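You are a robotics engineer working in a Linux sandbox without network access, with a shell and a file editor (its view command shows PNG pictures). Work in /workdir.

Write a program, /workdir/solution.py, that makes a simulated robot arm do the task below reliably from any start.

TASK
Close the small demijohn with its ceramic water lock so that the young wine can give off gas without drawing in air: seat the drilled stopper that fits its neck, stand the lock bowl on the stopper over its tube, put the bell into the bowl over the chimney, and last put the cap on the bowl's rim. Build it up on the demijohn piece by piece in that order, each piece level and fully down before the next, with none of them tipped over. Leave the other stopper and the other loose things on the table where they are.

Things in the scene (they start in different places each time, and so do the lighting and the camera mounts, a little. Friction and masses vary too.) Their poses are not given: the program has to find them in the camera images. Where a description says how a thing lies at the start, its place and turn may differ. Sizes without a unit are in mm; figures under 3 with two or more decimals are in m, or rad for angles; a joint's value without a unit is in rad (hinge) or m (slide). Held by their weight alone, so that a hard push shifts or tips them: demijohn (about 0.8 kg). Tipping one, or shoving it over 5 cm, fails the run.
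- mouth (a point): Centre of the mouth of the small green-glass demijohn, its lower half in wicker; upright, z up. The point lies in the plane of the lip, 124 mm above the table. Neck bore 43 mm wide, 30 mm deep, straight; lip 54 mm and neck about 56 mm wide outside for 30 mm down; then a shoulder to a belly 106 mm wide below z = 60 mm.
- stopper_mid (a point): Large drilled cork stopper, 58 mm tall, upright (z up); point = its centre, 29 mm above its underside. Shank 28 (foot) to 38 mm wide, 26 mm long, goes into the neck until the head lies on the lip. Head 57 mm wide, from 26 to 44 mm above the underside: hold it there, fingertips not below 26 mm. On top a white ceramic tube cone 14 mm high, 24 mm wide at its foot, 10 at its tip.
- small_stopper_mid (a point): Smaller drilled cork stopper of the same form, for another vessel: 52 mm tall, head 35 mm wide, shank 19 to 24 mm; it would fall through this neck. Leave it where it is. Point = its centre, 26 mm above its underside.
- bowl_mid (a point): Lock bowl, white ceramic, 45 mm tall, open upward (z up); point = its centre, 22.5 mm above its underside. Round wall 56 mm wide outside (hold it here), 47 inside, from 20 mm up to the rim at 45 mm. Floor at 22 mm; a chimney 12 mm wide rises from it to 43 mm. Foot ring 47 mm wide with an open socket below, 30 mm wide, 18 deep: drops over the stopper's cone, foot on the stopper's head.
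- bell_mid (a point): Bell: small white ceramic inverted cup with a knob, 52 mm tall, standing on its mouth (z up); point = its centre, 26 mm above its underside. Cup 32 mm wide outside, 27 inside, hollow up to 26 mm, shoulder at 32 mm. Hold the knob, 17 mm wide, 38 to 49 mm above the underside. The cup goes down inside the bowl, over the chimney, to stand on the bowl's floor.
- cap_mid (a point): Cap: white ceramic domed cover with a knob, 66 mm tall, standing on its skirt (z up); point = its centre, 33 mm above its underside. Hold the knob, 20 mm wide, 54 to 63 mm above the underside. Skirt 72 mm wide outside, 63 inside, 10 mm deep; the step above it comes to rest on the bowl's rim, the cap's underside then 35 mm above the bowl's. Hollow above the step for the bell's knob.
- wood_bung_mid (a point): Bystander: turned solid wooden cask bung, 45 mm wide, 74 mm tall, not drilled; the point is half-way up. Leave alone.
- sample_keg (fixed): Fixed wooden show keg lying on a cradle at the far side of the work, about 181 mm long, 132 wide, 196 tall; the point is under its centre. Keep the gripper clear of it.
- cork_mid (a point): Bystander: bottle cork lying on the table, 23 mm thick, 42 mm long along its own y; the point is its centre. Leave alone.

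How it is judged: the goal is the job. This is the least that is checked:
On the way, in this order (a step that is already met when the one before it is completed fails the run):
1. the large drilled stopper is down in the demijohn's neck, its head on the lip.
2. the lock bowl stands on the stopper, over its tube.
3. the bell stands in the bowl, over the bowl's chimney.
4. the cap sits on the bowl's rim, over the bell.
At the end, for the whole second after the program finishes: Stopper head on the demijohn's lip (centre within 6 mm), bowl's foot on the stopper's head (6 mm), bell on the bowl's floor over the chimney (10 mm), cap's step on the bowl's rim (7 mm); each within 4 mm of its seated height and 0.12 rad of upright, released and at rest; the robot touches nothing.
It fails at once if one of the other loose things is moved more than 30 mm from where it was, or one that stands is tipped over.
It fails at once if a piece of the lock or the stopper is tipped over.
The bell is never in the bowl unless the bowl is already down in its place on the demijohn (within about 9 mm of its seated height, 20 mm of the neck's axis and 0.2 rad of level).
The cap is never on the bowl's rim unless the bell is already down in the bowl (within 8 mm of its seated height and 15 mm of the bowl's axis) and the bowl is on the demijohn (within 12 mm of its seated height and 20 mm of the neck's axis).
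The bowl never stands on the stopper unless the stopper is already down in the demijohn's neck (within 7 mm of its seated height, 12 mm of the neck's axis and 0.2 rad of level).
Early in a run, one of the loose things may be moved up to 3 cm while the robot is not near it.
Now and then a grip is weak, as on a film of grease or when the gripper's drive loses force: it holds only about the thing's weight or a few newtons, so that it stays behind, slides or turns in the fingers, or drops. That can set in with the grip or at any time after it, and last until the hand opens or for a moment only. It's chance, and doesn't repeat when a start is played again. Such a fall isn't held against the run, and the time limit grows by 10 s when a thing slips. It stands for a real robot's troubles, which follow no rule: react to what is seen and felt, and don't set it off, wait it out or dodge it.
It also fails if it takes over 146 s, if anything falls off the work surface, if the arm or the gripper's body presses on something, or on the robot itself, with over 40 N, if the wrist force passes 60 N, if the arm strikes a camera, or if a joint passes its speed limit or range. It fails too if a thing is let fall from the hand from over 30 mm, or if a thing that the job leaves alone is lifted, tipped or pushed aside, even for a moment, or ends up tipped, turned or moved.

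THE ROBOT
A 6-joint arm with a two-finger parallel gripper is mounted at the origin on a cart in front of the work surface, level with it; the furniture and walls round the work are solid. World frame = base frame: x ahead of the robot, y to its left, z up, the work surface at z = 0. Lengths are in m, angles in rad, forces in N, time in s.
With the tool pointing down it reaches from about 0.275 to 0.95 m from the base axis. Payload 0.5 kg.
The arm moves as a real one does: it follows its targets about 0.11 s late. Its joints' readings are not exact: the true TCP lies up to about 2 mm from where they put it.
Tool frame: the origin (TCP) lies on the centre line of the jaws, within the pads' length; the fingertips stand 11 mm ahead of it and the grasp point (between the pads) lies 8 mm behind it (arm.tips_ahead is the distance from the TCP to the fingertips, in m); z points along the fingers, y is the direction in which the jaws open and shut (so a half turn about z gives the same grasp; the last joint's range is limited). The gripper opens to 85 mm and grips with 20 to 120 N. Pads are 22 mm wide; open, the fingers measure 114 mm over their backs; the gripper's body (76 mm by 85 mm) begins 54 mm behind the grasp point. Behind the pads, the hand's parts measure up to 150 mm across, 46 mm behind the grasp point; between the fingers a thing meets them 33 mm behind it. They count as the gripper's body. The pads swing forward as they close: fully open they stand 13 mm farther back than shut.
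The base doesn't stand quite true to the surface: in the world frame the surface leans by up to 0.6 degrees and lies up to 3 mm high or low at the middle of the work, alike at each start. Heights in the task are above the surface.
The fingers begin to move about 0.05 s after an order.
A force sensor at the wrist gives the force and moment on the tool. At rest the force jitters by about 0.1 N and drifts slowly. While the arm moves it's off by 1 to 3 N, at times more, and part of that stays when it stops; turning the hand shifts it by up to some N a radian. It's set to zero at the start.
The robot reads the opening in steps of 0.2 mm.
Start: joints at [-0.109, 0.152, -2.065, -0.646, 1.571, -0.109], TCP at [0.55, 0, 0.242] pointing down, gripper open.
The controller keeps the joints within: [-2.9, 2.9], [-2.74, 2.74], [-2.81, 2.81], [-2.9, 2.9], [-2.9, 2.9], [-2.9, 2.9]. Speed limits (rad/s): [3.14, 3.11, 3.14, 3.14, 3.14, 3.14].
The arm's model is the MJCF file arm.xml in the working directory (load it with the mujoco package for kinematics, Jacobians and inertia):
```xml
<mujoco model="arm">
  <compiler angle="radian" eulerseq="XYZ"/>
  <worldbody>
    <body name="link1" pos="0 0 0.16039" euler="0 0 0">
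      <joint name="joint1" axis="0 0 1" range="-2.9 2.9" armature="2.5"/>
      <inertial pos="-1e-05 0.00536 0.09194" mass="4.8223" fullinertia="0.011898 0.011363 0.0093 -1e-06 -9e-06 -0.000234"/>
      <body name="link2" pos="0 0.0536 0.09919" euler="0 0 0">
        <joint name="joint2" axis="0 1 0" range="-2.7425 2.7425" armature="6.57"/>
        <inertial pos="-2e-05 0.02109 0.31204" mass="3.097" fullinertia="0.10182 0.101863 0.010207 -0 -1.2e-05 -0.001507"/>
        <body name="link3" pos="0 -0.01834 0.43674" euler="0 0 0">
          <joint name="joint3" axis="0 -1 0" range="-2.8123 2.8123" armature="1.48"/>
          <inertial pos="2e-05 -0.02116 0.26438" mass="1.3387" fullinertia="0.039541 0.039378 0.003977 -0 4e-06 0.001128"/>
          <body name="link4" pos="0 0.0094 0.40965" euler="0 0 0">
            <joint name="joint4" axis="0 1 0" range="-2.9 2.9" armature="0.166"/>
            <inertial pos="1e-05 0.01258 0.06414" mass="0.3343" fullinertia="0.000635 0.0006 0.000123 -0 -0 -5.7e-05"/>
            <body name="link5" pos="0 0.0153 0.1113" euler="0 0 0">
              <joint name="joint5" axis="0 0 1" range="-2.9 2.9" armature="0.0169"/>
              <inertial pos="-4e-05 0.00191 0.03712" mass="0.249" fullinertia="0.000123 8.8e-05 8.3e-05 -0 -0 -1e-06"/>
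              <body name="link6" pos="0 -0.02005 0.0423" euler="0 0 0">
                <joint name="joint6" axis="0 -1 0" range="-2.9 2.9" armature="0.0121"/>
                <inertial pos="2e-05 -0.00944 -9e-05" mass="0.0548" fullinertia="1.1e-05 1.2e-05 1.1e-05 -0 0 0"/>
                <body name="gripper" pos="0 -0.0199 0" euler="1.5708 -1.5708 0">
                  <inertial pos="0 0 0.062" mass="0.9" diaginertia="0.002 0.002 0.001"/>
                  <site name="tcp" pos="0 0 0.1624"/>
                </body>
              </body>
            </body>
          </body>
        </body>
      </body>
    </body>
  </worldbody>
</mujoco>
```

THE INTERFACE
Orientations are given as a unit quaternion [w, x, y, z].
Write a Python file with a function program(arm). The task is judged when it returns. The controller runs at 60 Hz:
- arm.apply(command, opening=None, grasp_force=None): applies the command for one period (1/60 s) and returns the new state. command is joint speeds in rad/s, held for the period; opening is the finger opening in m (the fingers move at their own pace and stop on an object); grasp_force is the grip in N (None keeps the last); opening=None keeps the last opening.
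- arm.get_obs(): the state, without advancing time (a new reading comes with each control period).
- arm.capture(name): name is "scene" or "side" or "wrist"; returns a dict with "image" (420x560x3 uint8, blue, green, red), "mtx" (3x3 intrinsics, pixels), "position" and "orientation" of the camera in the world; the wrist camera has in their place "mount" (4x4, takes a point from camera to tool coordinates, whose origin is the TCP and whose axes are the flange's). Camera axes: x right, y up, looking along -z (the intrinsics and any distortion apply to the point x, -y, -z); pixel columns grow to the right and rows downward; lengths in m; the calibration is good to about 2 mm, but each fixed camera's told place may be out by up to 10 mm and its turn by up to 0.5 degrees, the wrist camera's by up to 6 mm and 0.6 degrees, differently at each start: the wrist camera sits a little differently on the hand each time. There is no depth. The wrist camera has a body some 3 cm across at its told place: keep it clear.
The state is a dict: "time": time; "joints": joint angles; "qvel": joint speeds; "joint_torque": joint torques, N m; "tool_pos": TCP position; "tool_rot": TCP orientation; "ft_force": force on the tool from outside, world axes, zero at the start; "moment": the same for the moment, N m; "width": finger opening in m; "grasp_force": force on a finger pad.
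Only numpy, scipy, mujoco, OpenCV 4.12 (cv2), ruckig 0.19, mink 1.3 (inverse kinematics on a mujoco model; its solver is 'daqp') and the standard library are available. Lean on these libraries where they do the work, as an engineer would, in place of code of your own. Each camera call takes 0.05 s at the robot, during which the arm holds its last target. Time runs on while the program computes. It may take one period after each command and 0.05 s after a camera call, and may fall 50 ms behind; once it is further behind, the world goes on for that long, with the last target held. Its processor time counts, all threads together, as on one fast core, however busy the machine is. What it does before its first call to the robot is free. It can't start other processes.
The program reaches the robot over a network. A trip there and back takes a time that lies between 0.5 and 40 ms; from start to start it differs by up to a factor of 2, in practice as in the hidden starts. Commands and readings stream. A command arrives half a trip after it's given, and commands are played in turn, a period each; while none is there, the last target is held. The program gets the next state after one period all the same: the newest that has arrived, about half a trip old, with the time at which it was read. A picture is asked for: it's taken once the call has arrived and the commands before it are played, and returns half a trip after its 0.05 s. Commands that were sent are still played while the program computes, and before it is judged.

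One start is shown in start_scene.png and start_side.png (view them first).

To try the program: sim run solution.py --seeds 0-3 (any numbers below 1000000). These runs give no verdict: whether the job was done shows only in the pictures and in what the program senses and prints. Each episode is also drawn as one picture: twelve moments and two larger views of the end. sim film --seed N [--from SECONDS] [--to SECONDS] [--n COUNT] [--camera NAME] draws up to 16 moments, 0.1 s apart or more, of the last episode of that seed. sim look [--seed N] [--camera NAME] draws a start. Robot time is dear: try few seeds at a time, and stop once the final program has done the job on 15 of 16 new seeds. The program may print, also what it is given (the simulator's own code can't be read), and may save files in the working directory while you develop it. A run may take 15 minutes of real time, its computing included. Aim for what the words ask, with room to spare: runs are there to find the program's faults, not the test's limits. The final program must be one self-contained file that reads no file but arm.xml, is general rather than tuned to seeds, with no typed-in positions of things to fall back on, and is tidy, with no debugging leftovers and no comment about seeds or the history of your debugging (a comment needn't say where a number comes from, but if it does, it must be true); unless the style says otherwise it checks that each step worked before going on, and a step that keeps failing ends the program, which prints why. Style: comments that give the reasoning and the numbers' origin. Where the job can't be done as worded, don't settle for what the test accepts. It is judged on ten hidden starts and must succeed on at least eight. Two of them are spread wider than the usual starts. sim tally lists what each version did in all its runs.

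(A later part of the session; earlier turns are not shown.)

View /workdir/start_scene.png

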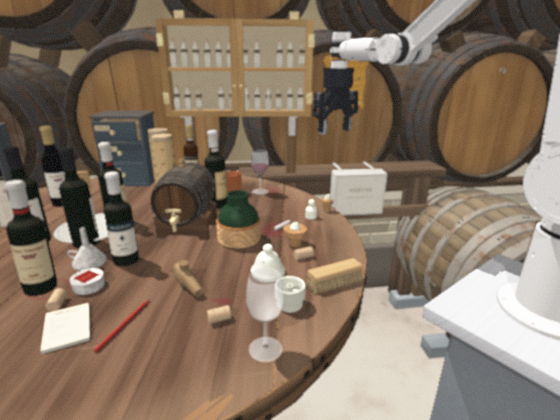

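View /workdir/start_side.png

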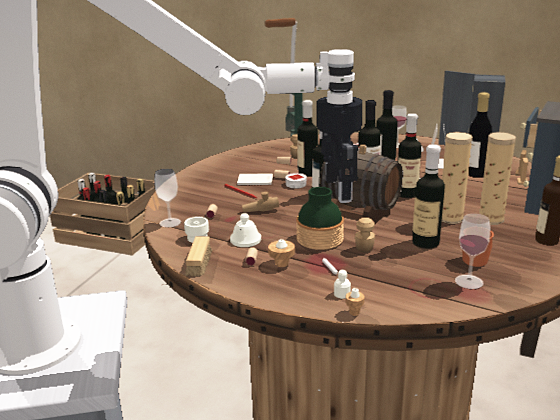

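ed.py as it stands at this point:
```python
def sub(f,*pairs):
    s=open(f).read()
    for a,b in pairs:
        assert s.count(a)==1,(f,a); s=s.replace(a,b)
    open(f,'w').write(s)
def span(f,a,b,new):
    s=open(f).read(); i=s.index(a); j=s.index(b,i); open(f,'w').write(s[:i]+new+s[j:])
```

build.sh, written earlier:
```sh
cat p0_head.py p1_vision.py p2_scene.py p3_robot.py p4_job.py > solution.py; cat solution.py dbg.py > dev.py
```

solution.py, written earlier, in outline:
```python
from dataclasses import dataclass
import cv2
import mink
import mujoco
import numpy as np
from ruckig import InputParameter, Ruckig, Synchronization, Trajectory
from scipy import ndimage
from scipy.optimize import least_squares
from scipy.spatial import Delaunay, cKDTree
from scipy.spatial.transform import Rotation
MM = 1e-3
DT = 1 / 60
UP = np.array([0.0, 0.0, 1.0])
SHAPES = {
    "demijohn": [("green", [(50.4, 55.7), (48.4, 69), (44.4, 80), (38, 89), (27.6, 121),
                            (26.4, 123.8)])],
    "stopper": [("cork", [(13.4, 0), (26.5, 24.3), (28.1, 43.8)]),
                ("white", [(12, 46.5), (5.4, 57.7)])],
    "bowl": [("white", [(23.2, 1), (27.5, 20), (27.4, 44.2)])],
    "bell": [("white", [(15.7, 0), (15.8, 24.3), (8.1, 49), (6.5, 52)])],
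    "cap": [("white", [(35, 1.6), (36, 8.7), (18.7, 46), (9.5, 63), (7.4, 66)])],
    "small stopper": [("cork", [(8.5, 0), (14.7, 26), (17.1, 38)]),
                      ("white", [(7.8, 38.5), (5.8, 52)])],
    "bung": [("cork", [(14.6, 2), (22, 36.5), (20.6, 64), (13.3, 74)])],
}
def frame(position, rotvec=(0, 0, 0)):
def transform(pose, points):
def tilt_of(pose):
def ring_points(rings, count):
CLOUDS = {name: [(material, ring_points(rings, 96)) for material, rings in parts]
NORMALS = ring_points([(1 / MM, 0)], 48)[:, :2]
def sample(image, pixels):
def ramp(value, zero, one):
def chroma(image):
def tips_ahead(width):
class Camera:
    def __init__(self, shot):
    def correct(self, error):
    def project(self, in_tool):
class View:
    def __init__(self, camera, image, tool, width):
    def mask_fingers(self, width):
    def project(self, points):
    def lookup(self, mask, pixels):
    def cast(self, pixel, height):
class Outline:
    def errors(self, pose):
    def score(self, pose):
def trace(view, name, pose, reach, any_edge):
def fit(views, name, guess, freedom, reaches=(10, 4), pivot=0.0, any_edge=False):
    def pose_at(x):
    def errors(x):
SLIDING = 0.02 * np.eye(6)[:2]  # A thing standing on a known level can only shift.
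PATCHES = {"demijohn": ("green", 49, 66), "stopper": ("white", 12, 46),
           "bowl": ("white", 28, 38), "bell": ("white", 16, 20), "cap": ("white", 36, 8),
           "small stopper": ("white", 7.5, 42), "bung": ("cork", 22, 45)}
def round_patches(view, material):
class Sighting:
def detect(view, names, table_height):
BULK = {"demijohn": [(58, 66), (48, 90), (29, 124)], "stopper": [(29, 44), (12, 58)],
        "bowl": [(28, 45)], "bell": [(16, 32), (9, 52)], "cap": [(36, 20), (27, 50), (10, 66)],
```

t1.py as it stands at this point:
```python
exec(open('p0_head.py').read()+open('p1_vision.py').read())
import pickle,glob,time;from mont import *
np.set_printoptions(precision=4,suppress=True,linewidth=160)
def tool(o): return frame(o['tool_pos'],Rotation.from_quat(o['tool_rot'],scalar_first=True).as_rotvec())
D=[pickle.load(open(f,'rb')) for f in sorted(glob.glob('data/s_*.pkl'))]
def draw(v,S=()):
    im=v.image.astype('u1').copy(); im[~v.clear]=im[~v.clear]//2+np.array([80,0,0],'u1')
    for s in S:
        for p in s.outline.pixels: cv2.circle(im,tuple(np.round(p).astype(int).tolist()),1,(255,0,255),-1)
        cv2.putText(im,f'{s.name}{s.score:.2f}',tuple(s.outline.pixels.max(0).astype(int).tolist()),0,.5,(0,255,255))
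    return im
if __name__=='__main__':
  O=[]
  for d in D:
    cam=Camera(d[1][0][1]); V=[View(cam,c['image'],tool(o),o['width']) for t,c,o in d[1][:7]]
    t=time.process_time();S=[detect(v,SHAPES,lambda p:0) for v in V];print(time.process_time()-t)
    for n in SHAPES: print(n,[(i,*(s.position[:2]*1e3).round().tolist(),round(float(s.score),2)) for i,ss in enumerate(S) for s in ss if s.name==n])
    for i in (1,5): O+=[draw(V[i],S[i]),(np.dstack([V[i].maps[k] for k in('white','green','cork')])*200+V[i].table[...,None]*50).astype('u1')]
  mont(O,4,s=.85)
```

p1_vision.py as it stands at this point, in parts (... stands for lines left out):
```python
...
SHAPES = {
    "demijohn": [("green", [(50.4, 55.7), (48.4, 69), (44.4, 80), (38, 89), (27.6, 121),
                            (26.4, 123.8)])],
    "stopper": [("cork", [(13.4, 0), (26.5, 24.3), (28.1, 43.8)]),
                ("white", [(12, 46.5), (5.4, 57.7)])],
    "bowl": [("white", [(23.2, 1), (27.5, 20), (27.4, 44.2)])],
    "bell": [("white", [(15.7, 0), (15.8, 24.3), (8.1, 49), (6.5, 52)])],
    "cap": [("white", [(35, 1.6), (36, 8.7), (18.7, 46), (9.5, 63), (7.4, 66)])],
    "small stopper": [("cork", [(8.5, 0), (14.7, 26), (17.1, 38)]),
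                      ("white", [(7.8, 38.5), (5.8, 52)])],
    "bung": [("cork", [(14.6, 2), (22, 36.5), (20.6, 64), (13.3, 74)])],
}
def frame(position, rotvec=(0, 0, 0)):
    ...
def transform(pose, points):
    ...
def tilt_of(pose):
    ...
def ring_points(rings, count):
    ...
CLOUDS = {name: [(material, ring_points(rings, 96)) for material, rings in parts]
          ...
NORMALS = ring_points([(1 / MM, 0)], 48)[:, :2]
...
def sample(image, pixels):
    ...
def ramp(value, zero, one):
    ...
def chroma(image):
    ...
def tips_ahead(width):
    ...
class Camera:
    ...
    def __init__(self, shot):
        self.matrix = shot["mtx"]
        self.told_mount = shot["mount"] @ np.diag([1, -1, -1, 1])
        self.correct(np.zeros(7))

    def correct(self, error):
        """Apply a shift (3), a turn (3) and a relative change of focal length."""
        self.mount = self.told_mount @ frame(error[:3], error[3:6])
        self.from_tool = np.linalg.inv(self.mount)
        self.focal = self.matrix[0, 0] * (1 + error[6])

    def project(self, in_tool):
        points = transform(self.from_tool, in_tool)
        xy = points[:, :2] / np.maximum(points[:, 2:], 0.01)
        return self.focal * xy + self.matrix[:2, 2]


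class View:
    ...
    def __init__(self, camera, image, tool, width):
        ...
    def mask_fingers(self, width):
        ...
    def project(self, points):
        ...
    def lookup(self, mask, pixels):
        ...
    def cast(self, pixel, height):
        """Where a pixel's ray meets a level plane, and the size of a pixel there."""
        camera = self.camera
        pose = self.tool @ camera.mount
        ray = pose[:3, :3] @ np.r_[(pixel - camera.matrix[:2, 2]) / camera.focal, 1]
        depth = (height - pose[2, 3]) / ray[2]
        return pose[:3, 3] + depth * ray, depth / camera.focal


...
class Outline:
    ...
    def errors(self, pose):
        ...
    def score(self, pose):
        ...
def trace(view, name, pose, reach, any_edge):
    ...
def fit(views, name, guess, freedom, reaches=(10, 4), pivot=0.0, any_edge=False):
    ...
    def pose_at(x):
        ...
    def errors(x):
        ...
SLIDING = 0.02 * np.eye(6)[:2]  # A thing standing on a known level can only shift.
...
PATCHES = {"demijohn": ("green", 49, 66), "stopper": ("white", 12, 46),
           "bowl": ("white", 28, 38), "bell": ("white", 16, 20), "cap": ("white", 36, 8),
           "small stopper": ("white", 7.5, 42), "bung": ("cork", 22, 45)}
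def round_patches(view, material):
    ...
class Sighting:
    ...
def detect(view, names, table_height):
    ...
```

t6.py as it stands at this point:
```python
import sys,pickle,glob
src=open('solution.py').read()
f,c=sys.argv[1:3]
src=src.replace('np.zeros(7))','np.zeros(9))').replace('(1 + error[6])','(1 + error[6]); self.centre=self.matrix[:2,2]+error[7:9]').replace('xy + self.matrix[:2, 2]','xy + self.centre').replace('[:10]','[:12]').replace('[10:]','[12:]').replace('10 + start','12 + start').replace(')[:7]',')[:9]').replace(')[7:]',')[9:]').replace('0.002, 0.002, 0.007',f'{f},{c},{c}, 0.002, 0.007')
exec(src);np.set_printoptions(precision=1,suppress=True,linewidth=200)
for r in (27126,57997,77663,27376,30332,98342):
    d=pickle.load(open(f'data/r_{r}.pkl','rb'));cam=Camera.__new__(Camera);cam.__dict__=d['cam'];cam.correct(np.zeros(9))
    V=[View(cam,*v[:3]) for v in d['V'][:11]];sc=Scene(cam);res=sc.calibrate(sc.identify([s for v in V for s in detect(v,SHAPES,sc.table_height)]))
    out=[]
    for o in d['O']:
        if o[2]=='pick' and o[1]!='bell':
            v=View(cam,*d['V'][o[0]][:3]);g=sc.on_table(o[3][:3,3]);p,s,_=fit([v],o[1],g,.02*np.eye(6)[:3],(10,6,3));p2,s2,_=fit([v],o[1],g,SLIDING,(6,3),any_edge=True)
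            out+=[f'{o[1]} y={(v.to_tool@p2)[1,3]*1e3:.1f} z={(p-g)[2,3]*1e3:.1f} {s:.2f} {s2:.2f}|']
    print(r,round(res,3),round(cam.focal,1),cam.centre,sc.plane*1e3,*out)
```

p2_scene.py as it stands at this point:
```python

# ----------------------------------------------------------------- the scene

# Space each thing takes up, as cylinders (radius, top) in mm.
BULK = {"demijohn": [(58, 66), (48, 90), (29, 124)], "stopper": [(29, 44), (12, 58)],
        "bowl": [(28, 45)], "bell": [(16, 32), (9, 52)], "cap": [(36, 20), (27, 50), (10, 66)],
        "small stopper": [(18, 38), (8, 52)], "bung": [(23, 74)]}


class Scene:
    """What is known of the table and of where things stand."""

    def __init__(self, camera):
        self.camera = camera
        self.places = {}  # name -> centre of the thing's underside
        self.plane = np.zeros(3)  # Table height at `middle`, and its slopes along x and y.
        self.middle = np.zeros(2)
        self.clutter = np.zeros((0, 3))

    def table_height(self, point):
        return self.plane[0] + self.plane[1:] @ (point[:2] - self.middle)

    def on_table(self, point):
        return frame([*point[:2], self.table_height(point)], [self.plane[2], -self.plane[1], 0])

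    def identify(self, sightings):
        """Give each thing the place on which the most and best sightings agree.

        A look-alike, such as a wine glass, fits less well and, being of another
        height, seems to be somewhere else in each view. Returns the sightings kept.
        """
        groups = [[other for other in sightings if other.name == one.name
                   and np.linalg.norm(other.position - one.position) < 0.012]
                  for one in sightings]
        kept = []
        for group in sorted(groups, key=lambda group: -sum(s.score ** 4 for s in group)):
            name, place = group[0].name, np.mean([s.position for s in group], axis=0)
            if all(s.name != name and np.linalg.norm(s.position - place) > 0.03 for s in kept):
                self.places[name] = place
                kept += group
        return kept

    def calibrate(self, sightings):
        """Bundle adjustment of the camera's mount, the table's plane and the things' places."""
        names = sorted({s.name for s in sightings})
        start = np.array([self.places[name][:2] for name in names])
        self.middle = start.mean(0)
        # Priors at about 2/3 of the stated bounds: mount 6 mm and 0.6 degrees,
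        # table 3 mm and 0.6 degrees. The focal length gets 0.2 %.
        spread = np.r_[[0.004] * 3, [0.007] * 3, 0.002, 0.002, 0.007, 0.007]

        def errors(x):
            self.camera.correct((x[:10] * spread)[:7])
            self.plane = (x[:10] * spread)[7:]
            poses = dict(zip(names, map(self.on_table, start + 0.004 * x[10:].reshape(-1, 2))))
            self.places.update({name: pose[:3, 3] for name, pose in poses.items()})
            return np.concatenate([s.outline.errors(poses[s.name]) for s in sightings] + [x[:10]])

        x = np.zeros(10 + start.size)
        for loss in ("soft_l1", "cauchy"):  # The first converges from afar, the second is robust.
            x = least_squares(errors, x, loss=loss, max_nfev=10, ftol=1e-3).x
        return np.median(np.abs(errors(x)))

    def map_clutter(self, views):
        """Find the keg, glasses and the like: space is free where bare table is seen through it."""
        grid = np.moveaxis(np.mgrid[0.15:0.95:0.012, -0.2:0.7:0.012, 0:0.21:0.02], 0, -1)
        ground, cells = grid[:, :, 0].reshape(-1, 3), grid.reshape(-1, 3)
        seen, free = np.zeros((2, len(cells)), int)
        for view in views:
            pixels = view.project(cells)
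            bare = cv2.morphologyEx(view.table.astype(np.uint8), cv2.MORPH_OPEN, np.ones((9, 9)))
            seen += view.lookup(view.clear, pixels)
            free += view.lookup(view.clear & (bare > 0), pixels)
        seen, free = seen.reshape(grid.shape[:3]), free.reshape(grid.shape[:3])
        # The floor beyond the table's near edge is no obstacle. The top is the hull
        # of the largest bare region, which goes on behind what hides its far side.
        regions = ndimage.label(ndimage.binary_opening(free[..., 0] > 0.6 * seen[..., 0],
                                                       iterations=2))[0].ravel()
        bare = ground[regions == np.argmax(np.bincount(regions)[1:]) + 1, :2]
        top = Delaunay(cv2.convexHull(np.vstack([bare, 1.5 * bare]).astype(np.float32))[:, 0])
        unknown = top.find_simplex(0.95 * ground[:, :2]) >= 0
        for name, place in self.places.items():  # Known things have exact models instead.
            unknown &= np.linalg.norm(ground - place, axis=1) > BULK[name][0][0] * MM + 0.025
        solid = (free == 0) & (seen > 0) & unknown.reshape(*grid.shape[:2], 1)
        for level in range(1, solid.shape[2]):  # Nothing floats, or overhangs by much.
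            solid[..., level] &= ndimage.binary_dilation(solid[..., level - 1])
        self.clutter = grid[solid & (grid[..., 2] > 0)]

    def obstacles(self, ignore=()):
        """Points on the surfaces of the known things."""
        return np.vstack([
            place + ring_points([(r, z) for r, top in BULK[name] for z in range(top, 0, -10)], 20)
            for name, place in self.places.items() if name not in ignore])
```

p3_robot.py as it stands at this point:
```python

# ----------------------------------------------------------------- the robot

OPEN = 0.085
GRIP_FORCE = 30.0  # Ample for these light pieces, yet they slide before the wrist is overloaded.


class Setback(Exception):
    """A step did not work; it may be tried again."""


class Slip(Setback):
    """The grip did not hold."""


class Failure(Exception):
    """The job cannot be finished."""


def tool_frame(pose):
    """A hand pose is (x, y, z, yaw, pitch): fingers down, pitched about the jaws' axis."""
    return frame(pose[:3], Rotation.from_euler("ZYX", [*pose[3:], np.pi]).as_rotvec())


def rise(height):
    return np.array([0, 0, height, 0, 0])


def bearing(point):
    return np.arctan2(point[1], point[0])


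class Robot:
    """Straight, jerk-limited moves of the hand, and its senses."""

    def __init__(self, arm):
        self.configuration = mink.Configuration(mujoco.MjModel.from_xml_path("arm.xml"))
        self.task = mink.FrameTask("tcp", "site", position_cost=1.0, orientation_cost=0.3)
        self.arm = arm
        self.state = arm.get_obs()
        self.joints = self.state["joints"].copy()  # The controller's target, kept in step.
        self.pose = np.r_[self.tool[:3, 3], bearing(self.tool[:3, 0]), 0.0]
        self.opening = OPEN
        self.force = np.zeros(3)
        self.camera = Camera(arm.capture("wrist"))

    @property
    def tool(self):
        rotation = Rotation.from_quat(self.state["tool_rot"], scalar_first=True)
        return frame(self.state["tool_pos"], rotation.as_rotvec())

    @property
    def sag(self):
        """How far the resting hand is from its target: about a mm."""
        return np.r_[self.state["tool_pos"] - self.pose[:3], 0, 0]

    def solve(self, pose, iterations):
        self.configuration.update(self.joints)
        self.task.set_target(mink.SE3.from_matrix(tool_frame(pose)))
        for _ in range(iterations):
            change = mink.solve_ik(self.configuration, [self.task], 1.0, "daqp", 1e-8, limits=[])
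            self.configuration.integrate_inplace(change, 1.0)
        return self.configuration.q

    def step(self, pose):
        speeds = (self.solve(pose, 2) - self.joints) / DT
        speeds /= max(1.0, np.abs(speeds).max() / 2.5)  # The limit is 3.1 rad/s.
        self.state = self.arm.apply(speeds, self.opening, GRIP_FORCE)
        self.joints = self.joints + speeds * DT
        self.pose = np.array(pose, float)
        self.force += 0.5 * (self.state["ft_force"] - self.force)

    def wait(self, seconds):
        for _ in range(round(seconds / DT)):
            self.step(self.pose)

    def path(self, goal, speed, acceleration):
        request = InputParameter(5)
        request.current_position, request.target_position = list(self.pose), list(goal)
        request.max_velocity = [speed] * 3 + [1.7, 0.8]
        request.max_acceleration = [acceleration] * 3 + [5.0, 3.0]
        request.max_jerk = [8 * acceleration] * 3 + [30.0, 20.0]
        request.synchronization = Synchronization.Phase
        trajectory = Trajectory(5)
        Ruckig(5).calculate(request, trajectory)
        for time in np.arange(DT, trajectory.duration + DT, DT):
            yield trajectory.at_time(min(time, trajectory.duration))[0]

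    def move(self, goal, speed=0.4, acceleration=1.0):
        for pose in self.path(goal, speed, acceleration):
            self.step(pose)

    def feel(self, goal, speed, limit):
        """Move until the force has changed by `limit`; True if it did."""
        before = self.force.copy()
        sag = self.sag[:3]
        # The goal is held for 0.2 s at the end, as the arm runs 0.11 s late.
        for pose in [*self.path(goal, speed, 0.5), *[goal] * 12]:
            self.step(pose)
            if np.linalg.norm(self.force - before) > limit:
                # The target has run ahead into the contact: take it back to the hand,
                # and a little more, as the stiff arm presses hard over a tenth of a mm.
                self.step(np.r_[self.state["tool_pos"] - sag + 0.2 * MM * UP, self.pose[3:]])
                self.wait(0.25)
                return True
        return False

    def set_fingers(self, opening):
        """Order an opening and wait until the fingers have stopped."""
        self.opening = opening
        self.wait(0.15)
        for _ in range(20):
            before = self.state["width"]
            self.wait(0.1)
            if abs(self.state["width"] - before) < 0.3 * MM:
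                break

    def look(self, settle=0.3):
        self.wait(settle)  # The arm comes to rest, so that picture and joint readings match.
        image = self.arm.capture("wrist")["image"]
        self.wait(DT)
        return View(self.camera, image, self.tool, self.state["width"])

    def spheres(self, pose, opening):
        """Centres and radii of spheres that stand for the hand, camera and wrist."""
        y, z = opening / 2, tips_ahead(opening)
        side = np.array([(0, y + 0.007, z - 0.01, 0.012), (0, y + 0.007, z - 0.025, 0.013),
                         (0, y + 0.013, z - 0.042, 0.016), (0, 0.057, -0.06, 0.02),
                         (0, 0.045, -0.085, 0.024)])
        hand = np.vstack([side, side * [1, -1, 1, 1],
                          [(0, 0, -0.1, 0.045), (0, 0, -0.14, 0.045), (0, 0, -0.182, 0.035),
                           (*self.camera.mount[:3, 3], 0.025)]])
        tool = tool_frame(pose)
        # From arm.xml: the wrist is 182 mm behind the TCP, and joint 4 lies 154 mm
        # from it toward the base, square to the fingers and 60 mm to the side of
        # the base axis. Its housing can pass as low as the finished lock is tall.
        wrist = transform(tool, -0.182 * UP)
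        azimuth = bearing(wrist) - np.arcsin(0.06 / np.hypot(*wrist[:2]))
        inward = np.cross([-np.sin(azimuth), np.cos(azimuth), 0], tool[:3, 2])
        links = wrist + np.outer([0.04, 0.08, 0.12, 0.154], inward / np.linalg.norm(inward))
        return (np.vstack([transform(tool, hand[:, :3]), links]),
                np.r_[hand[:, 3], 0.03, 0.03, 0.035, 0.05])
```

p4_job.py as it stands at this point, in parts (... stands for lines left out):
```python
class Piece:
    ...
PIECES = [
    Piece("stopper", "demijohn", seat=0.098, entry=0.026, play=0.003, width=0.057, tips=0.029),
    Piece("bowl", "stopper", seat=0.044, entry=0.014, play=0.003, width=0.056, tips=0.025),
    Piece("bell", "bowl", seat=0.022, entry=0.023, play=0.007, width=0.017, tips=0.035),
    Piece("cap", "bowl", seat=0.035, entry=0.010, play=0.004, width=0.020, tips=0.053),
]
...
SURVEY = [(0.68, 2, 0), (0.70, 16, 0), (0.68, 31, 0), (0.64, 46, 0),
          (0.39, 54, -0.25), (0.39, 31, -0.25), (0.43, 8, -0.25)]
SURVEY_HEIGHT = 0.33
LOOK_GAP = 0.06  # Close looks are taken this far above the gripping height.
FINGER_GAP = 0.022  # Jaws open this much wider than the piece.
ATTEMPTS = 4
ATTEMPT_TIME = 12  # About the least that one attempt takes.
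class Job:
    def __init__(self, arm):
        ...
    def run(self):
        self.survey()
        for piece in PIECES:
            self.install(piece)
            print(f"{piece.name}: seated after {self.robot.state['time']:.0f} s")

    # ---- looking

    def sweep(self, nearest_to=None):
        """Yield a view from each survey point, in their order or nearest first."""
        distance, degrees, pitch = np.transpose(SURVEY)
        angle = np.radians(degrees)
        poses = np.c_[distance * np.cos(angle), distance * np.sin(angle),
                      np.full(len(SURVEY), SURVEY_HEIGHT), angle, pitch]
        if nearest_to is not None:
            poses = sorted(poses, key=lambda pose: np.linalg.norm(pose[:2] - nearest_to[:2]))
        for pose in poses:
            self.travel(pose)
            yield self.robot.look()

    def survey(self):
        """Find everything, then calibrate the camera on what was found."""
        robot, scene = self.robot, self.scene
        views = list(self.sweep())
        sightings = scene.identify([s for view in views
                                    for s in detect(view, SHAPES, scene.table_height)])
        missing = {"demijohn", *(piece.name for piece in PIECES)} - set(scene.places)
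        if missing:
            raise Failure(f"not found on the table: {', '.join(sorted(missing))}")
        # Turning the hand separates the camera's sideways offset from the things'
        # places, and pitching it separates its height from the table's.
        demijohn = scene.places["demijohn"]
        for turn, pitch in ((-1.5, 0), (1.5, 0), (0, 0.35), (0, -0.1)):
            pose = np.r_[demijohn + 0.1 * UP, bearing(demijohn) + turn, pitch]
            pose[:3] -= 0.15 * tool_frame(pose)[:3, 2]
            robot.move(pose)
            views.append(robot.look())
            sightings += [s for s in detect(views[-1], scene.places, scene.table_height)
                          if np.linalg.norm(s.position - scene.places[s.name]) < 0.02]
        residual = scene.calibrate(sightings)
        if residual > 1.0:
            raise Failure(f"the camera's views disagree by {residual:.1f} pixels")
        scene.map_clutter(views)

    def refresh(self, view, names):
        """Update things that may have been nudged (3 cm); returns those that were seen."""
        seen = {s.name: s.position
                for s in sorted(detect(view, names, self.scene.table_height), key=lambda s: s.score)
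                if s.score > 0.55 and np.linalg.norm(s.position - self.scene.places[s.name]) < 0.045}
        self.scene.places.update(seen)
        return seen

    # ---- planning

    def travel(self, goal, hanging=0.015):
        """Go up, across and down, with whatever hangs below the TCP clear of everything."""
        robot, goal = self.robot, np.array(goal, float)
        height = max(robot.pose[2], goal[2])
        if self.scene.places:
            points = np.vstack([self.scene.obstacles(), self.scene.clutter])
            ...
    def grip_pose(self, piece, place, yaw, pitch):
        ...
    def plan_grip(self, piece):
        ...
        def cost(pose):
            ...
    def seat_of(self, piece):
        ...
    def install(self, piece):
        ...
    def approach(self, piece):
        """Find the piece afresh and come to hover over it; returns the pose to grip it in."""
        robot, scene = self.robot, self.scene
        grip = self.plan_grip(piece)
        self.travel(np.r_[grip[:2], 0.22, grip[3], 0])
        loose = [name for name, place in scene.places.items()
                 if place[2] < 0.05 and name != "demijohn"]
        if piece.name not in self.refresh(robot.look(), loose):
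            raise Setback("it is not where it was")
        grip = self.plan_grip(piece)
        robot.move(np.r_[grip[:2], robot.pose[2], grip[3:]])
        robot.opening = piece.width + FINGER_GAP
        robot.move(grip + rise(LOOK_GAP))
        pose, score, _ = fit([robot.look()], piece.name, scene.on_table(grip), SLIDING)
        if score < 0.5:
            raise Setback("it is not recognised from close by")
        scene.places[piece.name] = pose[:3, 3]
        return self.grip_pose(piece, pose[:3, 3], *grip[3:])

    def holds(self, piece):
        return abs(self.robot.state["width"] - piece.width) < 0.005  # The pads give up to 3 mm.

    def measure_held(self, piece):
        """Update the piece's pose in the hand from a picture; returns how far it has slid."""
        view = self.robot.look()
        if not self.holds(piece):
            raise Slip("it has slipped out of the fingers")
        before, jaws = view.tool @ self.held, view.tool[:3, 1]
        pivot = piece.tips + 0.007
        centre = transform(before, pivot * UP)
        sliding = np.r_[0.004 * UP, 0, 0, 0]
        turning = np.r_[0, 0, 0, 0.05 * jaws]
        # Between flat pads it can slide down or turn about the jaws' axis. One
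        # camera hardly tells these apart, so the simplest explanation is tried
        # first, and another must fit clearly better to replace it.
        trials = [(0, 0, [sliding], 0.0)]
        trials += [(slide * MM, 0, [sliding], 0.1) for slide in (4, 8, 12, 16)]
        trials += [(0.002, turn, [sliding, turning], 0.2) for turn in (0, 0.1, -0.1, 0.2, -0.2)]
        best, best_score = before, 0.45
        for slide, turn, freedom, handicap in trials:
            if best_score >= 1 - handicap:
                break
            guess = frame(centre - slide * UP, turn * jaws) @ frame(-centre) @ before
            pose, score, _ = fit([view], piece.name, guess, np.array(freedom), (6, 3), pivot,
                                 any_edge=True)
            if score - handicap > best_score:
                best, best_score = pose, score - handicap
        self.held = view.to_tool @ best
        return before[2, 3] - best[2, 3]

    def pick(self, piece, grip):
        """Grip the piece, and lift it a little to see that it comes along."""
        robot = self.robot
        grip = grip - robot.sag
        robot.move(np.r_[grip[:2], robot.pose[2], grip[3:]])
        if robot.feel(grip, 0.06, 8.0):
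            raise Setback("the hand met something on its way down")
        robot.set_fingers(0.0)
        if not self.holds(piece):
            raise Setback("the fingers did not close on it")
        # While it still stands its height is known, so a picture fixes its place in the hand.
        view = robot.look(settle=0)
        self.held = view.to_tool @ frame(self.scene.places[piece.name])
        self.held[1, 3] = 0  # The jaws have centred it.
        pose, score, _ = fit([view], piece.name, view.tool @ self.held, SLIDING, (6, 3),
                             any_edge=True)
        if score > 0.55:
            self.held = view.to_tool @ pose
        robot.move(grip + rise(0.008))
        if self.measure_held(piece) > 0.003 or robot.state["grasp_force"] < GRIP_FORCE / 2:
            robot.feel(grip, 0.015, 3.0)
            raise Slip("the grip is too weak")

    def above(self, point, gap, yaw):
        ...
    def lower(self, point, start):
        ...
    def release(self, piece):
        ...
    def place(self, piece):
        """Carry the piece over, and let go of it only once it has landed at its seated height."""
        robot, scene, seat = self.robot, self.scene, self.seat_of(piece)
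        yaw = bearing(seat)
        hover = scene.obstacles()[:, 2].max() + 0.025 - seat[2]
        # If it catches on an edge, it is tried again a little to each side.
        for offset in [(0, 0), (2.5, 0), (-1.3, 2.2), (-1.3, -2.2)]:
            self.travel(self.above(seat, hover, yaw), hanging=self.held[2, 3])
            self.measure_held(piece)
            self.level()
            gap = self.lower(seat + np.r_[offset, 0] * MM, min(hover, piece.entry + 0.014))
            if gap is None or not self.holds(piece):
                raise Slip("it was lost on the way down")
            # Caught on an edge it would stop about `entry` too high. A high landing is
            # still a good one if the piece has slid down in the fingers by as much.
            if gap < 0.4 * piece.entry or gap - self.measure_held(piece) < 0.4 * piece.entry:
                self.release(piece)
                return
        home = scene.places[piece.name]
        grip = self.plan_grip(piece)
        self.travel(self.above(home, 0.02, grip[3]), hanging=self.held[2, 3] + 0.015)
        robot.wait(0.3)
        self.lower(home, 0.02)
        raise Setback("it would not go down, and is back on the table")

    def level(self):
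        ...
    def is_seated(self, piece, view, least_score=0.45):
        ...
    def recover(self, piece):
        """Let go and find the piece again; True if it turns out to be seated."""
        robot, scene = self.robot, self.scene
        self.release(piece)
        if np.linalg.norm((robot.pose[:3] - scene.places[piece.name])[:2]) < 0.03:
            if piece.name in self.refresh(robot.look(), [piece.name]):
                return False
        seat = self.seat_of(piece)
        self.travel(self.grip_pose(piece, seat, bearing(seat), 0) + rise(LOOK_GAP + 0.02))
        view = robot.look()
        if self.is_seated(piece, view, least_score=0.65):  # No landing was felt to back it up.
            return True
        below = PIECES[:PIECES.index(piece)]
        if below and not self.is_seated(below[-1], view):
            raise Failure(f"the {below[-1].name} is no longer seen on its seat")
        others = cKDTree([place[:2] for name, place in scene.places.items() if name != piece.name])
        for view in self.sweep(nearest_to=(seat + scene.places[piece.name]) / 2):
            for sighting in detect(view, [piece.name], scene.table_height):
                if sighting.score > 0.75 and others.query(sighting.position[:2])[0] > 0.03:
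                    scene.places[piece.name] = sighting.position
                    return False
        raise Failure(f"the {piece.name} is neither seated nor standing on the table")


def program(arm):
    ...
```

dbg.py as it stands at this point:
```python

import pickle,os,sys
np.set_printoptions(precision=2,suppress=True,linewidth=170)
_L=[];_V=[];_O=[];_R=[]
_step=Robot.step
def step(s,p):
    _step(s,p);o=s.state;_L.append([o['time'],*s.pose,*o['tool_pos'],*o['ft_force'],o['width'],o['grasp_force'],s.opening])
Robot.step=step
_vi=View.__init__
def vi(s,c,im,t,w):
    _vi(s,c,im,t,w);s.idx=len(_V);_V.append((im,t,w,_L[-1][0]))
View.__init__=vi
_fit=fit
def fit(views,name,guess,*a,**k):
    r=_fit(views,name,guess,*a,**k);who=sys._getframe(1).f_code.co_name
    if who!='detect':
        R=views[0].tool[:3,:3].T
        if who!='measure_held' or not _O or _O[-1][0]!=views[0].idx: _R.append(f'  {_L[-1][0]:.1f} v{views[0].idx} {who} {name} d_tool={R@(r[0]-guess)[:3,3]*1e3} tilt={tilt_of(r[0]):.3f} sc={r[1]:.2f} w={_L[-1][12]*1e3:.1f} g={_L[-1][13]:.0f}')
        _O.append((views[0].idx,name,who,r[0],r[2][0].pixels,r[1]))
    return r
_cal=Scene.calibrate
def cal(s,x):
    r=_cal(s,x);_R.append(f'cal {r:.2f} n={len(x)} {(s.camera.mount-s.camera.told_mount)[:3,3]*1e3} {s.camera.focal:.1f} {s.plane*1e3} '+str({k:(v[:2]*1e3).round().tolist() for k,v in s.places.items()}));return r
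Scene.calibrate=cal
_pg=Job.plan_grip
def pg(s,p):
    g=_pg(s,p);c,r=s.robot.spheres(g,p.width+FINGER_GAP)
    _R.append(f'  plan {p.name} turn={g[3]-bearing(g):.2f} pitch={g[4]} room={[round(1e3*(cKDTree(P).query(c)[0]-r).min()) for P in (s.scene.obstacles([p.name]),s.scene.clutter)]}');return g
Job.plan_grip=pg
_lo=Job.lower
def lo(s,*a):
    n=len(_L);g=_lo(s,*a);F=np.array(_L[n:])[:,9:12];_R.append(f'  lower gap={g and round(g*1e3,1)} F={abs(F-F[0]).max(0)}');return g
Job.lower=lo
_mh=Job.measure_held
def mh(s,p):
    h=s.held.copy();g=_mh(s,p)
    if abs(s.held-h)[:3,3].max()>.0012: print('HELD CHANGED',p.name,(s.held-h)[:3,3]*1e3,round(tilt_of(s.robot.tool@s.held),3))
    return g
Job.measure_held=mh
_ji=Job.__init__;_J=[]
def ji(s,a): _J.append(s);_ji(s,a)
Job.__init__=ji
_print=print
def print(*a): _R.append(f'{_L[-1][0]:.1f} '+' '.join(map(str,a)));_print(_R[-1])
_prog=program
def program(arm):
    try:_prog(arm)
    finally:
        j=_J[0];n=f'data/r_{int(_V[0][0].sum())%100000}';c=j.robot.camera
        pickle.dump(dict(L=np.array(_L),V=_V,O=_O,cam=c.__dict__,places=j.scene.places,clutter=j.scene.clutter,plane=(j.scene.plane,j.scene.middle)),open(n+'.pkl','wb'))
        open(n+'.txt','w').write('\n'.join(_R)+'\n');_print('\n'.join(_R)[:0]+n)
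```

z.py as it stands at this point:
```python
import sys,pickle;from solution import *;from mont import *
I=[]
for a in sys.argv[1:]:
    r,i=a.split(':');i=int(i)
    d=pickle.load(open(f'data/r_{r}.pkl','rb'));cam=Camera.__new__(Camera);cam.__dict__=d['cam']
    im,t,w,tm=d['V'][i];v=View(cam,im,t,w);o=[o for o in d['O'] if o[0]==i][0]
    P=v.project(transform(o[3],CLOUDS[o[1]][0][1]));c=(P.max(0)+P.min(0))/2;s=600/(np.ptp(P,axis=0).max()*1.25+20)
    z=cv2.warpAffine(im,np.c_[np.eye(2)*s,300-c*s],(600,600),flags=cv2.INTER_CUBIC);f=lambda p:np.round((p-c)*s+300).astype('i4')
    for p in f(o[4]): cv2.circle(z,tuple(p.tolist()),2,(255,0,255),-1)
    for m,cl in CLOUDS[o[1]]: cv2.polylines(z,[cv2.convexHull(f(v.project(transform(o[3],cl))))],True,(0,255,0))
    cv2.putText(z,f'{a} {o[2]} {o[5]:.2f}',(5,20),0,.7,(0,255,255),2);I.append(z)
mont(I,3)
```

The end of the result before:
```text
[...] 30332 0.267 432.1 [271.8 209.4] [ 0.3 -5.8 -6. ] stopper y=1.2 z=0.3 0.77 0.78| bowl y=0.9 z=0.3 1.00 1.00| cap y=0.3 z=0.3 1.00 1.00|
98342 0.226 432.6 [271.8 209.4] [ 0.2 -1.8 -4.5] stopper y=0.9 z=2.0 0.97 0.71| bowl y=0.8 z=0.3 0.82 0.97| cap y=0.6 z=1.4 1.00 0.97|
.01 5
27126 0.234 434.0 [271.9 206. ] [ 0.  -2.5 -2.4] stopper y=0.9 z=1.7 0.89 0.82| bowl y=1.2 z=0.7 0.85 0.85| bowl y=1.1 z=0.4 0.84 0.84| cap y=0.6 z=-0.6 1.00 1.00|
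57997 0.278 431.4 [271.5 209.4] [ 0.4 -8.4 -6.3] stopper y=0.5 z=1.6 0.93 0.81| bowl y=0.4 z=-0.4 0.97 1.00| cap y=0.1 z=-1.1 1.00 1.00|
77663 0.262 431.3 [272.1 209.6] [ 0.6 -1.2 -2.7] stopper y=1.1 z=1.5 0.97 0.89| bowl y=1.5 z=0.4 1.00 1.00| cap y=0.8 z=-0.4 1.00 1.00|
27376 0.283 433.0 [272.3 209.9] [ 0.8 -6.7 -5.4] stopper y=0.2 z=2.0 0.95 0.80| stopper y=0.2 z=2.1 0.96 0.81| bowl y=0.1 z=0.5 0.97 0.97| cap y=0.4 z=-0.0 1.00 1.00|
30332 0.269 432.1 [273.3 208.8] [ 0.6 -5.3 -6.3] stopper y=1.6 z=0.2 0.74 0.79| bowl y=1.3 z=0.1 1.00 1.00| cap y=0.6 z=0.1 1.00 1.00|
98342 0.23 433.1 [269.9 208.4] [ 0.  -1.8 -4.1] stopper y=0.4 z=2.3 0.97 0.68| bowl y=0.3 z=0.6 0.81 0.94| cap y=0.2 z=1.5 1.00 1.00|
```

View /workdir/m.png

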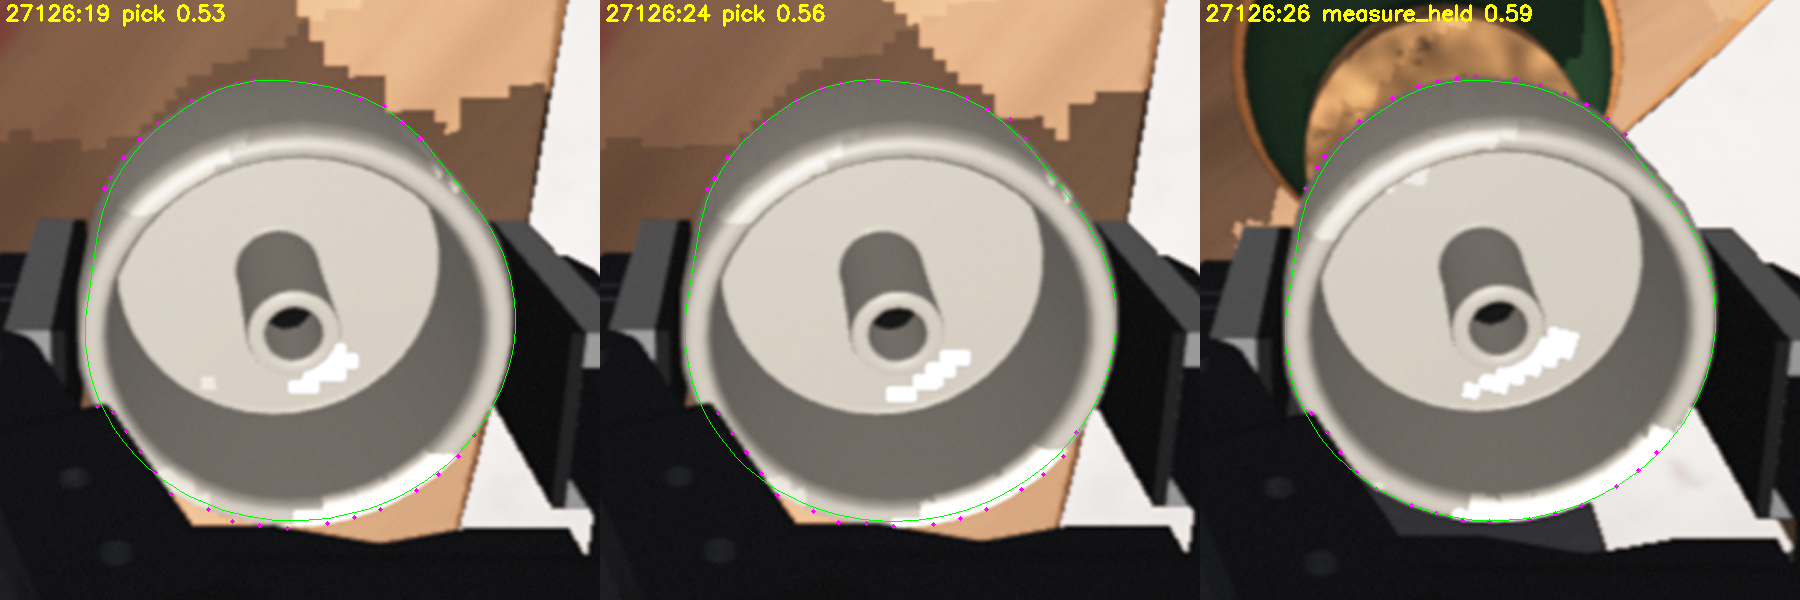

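```bash
cd /workdir; python - <<'E'
from ed import *
sub('p1_vision.py',('np.zeros(7))','np.zeros(9))'),
('''(3), a turn (3) and a relative change of focal length."""''','''(3), a turn (3), a focal scale error (1) and a centre offset (2)."""'''),
('(1 + error[6])\n','(1 + error[6])\n        self.centre = self.matrix[:2, 2] + error[7:]\n'),
('xy + self.matrix[:2, 2]','xy + self.centre'),('pixel - camera.matrix[:2, 2]','pixel - camera.centre'))
span('p2_scene.py','        # Priors at','        for loss in','''        # Priors at about 2/3 of the stated bounds: mount 6 mm and 0.6 degrees, table
        # 3 mm and 0.6 degrees. Focal length and image centre get 0.5 % and 3 pixels.
        spread = np.r_[[0.004] * 3, [0.007] * 3, 0.005, 3, 3, 0.002, 0.007, 0.007]

        def errors(x):
            shared, shifts = np.split(x, [len(spread)])
            camera_error, self.plane = np.split(shared * spread, [-3])
            self.camera.correct(camera_error)
            poses = dict(zip(names, map(self.on_table, start + 0.004 * shifts.reshape(-1, 2))))
            self.places.update({name: pose[:3, 3] for name, pose in poses.items()})
            return np.concatenate([s.outline.errors(poses[s.name]) for s in sightings] + [shared])

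        x = np.zeros(len(spread) + start.size)
''')
sub('p2_scene.py',('''"""Bundle adjustment of the camera's mount, the table's plane and the things' places."""''','''"""Adjust camera, table plane and places together; returns the median error in pixels."""'''))
sub('p3_robot.py',
('''        self.state = self.arm.apply(speeds, self.opening, GRIP_FORCE)
''','''        was_firm = self.state["grasp_force"] > GRIP_FORCE / 2
        # A grip that has been felt to fade is squeezed harder until the hand opens.
        self.state = self.arm.apply(speeds, self.opening, GRIP_FORCE * (2 if self.faded else 1))
        self.faded = self.opening == 0 and (
            self.faded or was_firm and self.state["grasp_force"] <= GRIP_FORCE / 2)
'''),
('''        self.force = np.zeros(3)
''','''        self.faded = False
        self.force = np.zeros(3)  # The wrist force, lightly smoothed.
'''),
('''"""Move until the force has changed by `limit`; True if it did."""
        before = self.force.copy()
''','''"""Move until the force changes by `limit` (True), or to the goal or a lost grip (False)."""
        before, width = self.force.copy(), self.state["width"]
'''),
('''            if np.linalg.norm(self.force - before) > limit:
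''','''            if self.state["width"] < width - 0.005:
                break
            if np.linalg.norm(self.force - before) > limit:
'''))
sub('p4_job.py',('np.array(freedom), (6, 3)','np.array(freedom), (8, 6)'),('SLIDING, (6, 3)','SLIDING, (8, 6)'),('least_score=0.65','least_score=0.6'),
('''    def measure_held(self, piece):''','''    def measure_held(self, piece, view):'''),
('''        view = self.robot.look()
        if not self.holds''','''        if not self.holds'''),
('''        if self.measure_held(piece) > 0.003 or''','''        slid = self.measure_held(piece, robot.look())
        if slid > 0.003 or'''),
('''    def sweep(self, nearest_to=None):''','''    def sweep(self, turn=0.0, nearest_to=None):'''),
('SURVEY_HEIGHT), angle, pitch]','SURVEY_HEIGHT), angle + turn, pitch]'),
('''    # ---- planning
''','''    def check_demijohn(self, view):
        """Follow the demijohn if it has shifted; the held stopper hides up to half of it."""
        place = self.scene.places["demijohn"]
        for shift in [np.zeros(3), *ring_points([(22, 0)], 8)]:
            pose, score, _ = fit([view], "demijohn", self.scene.on_table(place + shift), SLIDING,
                                 (20, 10, 4))
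            if score > 0.4:
                if np.linalg.norm(pose[:3, 3] - place) > 0.003:  # Else the survey is more exact.
                    self.scene.places["demijohn"] = pose[:3, 3]
                return

    # ---- planning
'''))
span('p4_job.py','        views = list(self.sweep())','        # Turning the hand','''        views, candidates = [], []
        for turn in (0.0, 1.2):  # The second sweep, from other angles, only if something is hidden.
            for view in self.sweep(turn):
                views.append(view)
                candidates += detect(view, SHAPES, scene.table_height)
            sightings = scene.identify(candidates)
            missing = {"demijohn", *(piece.name for piece in PIECES)} - set(scene.places)
            if not missing:
                break
        else:
            raise Failure(f"not found on the table: {', '.join(sorted(missing))}")
''')
span('p4_job.py','        robot, scene, seat = self.robot','        home = scene','''        robot, scene = self.robot, self.scene
        hover = scene.obstacles()[:, 2].max() + 0.025 - self.seat_of(piece)[2]
        # If it catches on an edge, it is tried again 2.5 mm to each of three sides.
        for offset in [np.zeros(3), *ring_points([(2.5, 0)], 3)]:
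            seat = self.seat_of(piece)
            self.travel(self.above(seat, hover, bearing(seat)), hanging=self.held[2, 3])
            view = robot.look()
            self.measure_held(piece, view)
            if piece.base == "demijohn":
                self.check_demijohn(view)
            self.level()
            gap = self.lower(self.seat_of(piece) + offset, min(hover, piece.entry + 0.014))
            if gap is None or not self.holds(piece):
                raise Slip("it was lost on the way down")
            # Caught on an edge it would stop about `entry` too high. A high landing is
            # still a good one if the piece has slid down in the fingers by as much.
            if gap > 0.4 * piece.entry:
                gap -= self.measure_held(piece, robot.look())
            if gap < 0.4 * piece.entry:
                self.release(piece)
                return
''')
sub('dbg.py',('def mh(s,p):','def mh(s,p,v):'),('_mh(s,p)','_mh(s,p,v)'),("    _step(s,p);o=s.state;","    f=s.faded;_step(s,p);o=s.state\n    if s.faded and not f: print('FADED',o['grasp_force'])\n    "))
E
sh build.sh; cat > t7.py <<'E'
from solution import *
import pickle,types,time
np.set_printoptions(precision=1,suppress=True,linewidth=200)
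for r in (27126,57997,77663,27376,30332,98342):
    d=pickle.load(open(f'data/r_{r}.pkl','rb'));cam=Camera.__new__(Camera);cam.__dict__=d['cam'];cam.correct(np.zeros(9))
    V=[View(cam,*v[:3]) for v in d['V'][:11]];sc=Scene(cam);sc.calibrate(sc.identify([s for v in V for s in detect(v,SHAPES,sc.table_height)]))
    j=Job.__new__(Job);j.holds=lambda p:True;j.scene=sc;done=set();out=[]
    for o in d['O']:
        if o[0] in done or o[2] not in('pick','measure_held'):continue
        done.add(o[0]);v=View(cam,*d['V'][o[0]][:3]);p=[p for p in PIECES if p.name==o[1]][0]
        if o[2]=='pick': P,s,_=fit([v],p.name,frame(sc.on_table(o[3][:3,3])[:3,3]),SLIDING,(8,6),any_edge=True);j.held=v.to_tool@P;out.append(f'| {p.name} {s:.2f}')
        else:
            out.append(f'{j.measure_held(p,v)*1e3:.1f}/{tilt_of(v.tool@j.held):.2f}')
            if p.name=='stopper' and v.tool[2,3]>.1:
                t=sc.places['demijohn'].copy();out.append('D%.2f'%fit([v],'demijohn',sc.on_table(t),SLIDING)[1])
                for sh in ([0,0,0],[.03,0,0],[-.02,.02,0],[0,-.03,0]):
                    sc.places['demijohn']=t+sh;j.check_demijohn(v);out.append('%.1f'%(np.linalg.norm(sc.places['demijohn']-t)*1e3))
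    print(r,*out)
L=pickle.load(open(f'data/r_27126.pkl','rb'))['L']
print(L[(L[:,0]>45.6)&(L[:,0]<48.2)][::3,13])
E
python t7.py
```

```text
27126 | stopper 0.79 -0.1/0.00 0.0/0.00 D0.67 0.0 0.3 0.3 0.3 | bowl 0.85 0.4/0.00 | bowl 0.84 0.2/0.00 3.6/0.00 | bell 0.69 1.7/0.00 -0.3/0.00 | cap 1.00 0.4/0.00 0.3/0.00
57997 | stopper 0.88 -0.0/0.00 -0.1/0.00 D0.68 0.0 0.7 0.7 0.7 | bowl 0.97 0.5/0.00 0.1/0.00 | bell 0.76 -0.2/0.00 0.2/0.00 | cap 0.91 1.3/0.00 0.4/0.00
77663 | stopper 0.92 -0.2/0.00 0.0/0.00 D0.69 0.0 0.2 0.2 0.2 | bowl 1.00 0.3/0.00 0.3/0.00 | bell 0.80 0.1/0.00 0.4/0.00 | cap 1.00 0.4/0.00 0.3/0.00
27376 | stopper 0.90 -0.7/0.00 | stopper 0.82 -0.2/0.00 -0.0/0.00 D0.68 0.0 0.5 0.5 0.5 | bowl 0.97 0.2/0.00 0.1/0.00 | bell 0.87 -0.1/0.00 -0.1/0.00 | cap 1.00 0.5/0.00 -0.1/0.00
30332 | stopper 0.77 0.2/0.00 0.0/0.00 D0.46 0.0 0.4 0.4 0.4 | bowl 1.00 0.2/0.00 0.1/0.00 | bell 0.69 0.2/0.00 0.1/0.00 | cap 0.97 0.5/0.00 0.3/0.00
98342 | stopper 0.82 -0.2/0.00 -0.0/0.00 D0.69 0.0 0.7 0.7 0.7 | bowl 0.97 0.4/0.00 -0.0/0.00 | bell 0.87 0.3/0.00 0.0/0.00 | cap 1.00 -0.1/0.00 -0.2/0.00
[32.  32.  32.  32.  32.  32.1 32.1 32.1 32.1 32.1 32.1 32.1 32.1 32.1 32.1 36.7 36.  36.  36.  36.  36.  36.  36.  36.  36.  36.  36.  36.  36.  36.  36.  36.  36.  36.  36.  36.  36.  36.  36.
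 36.  36.  36.  36.  36.  36.  36.  36.  36.  36.  36. ]
```

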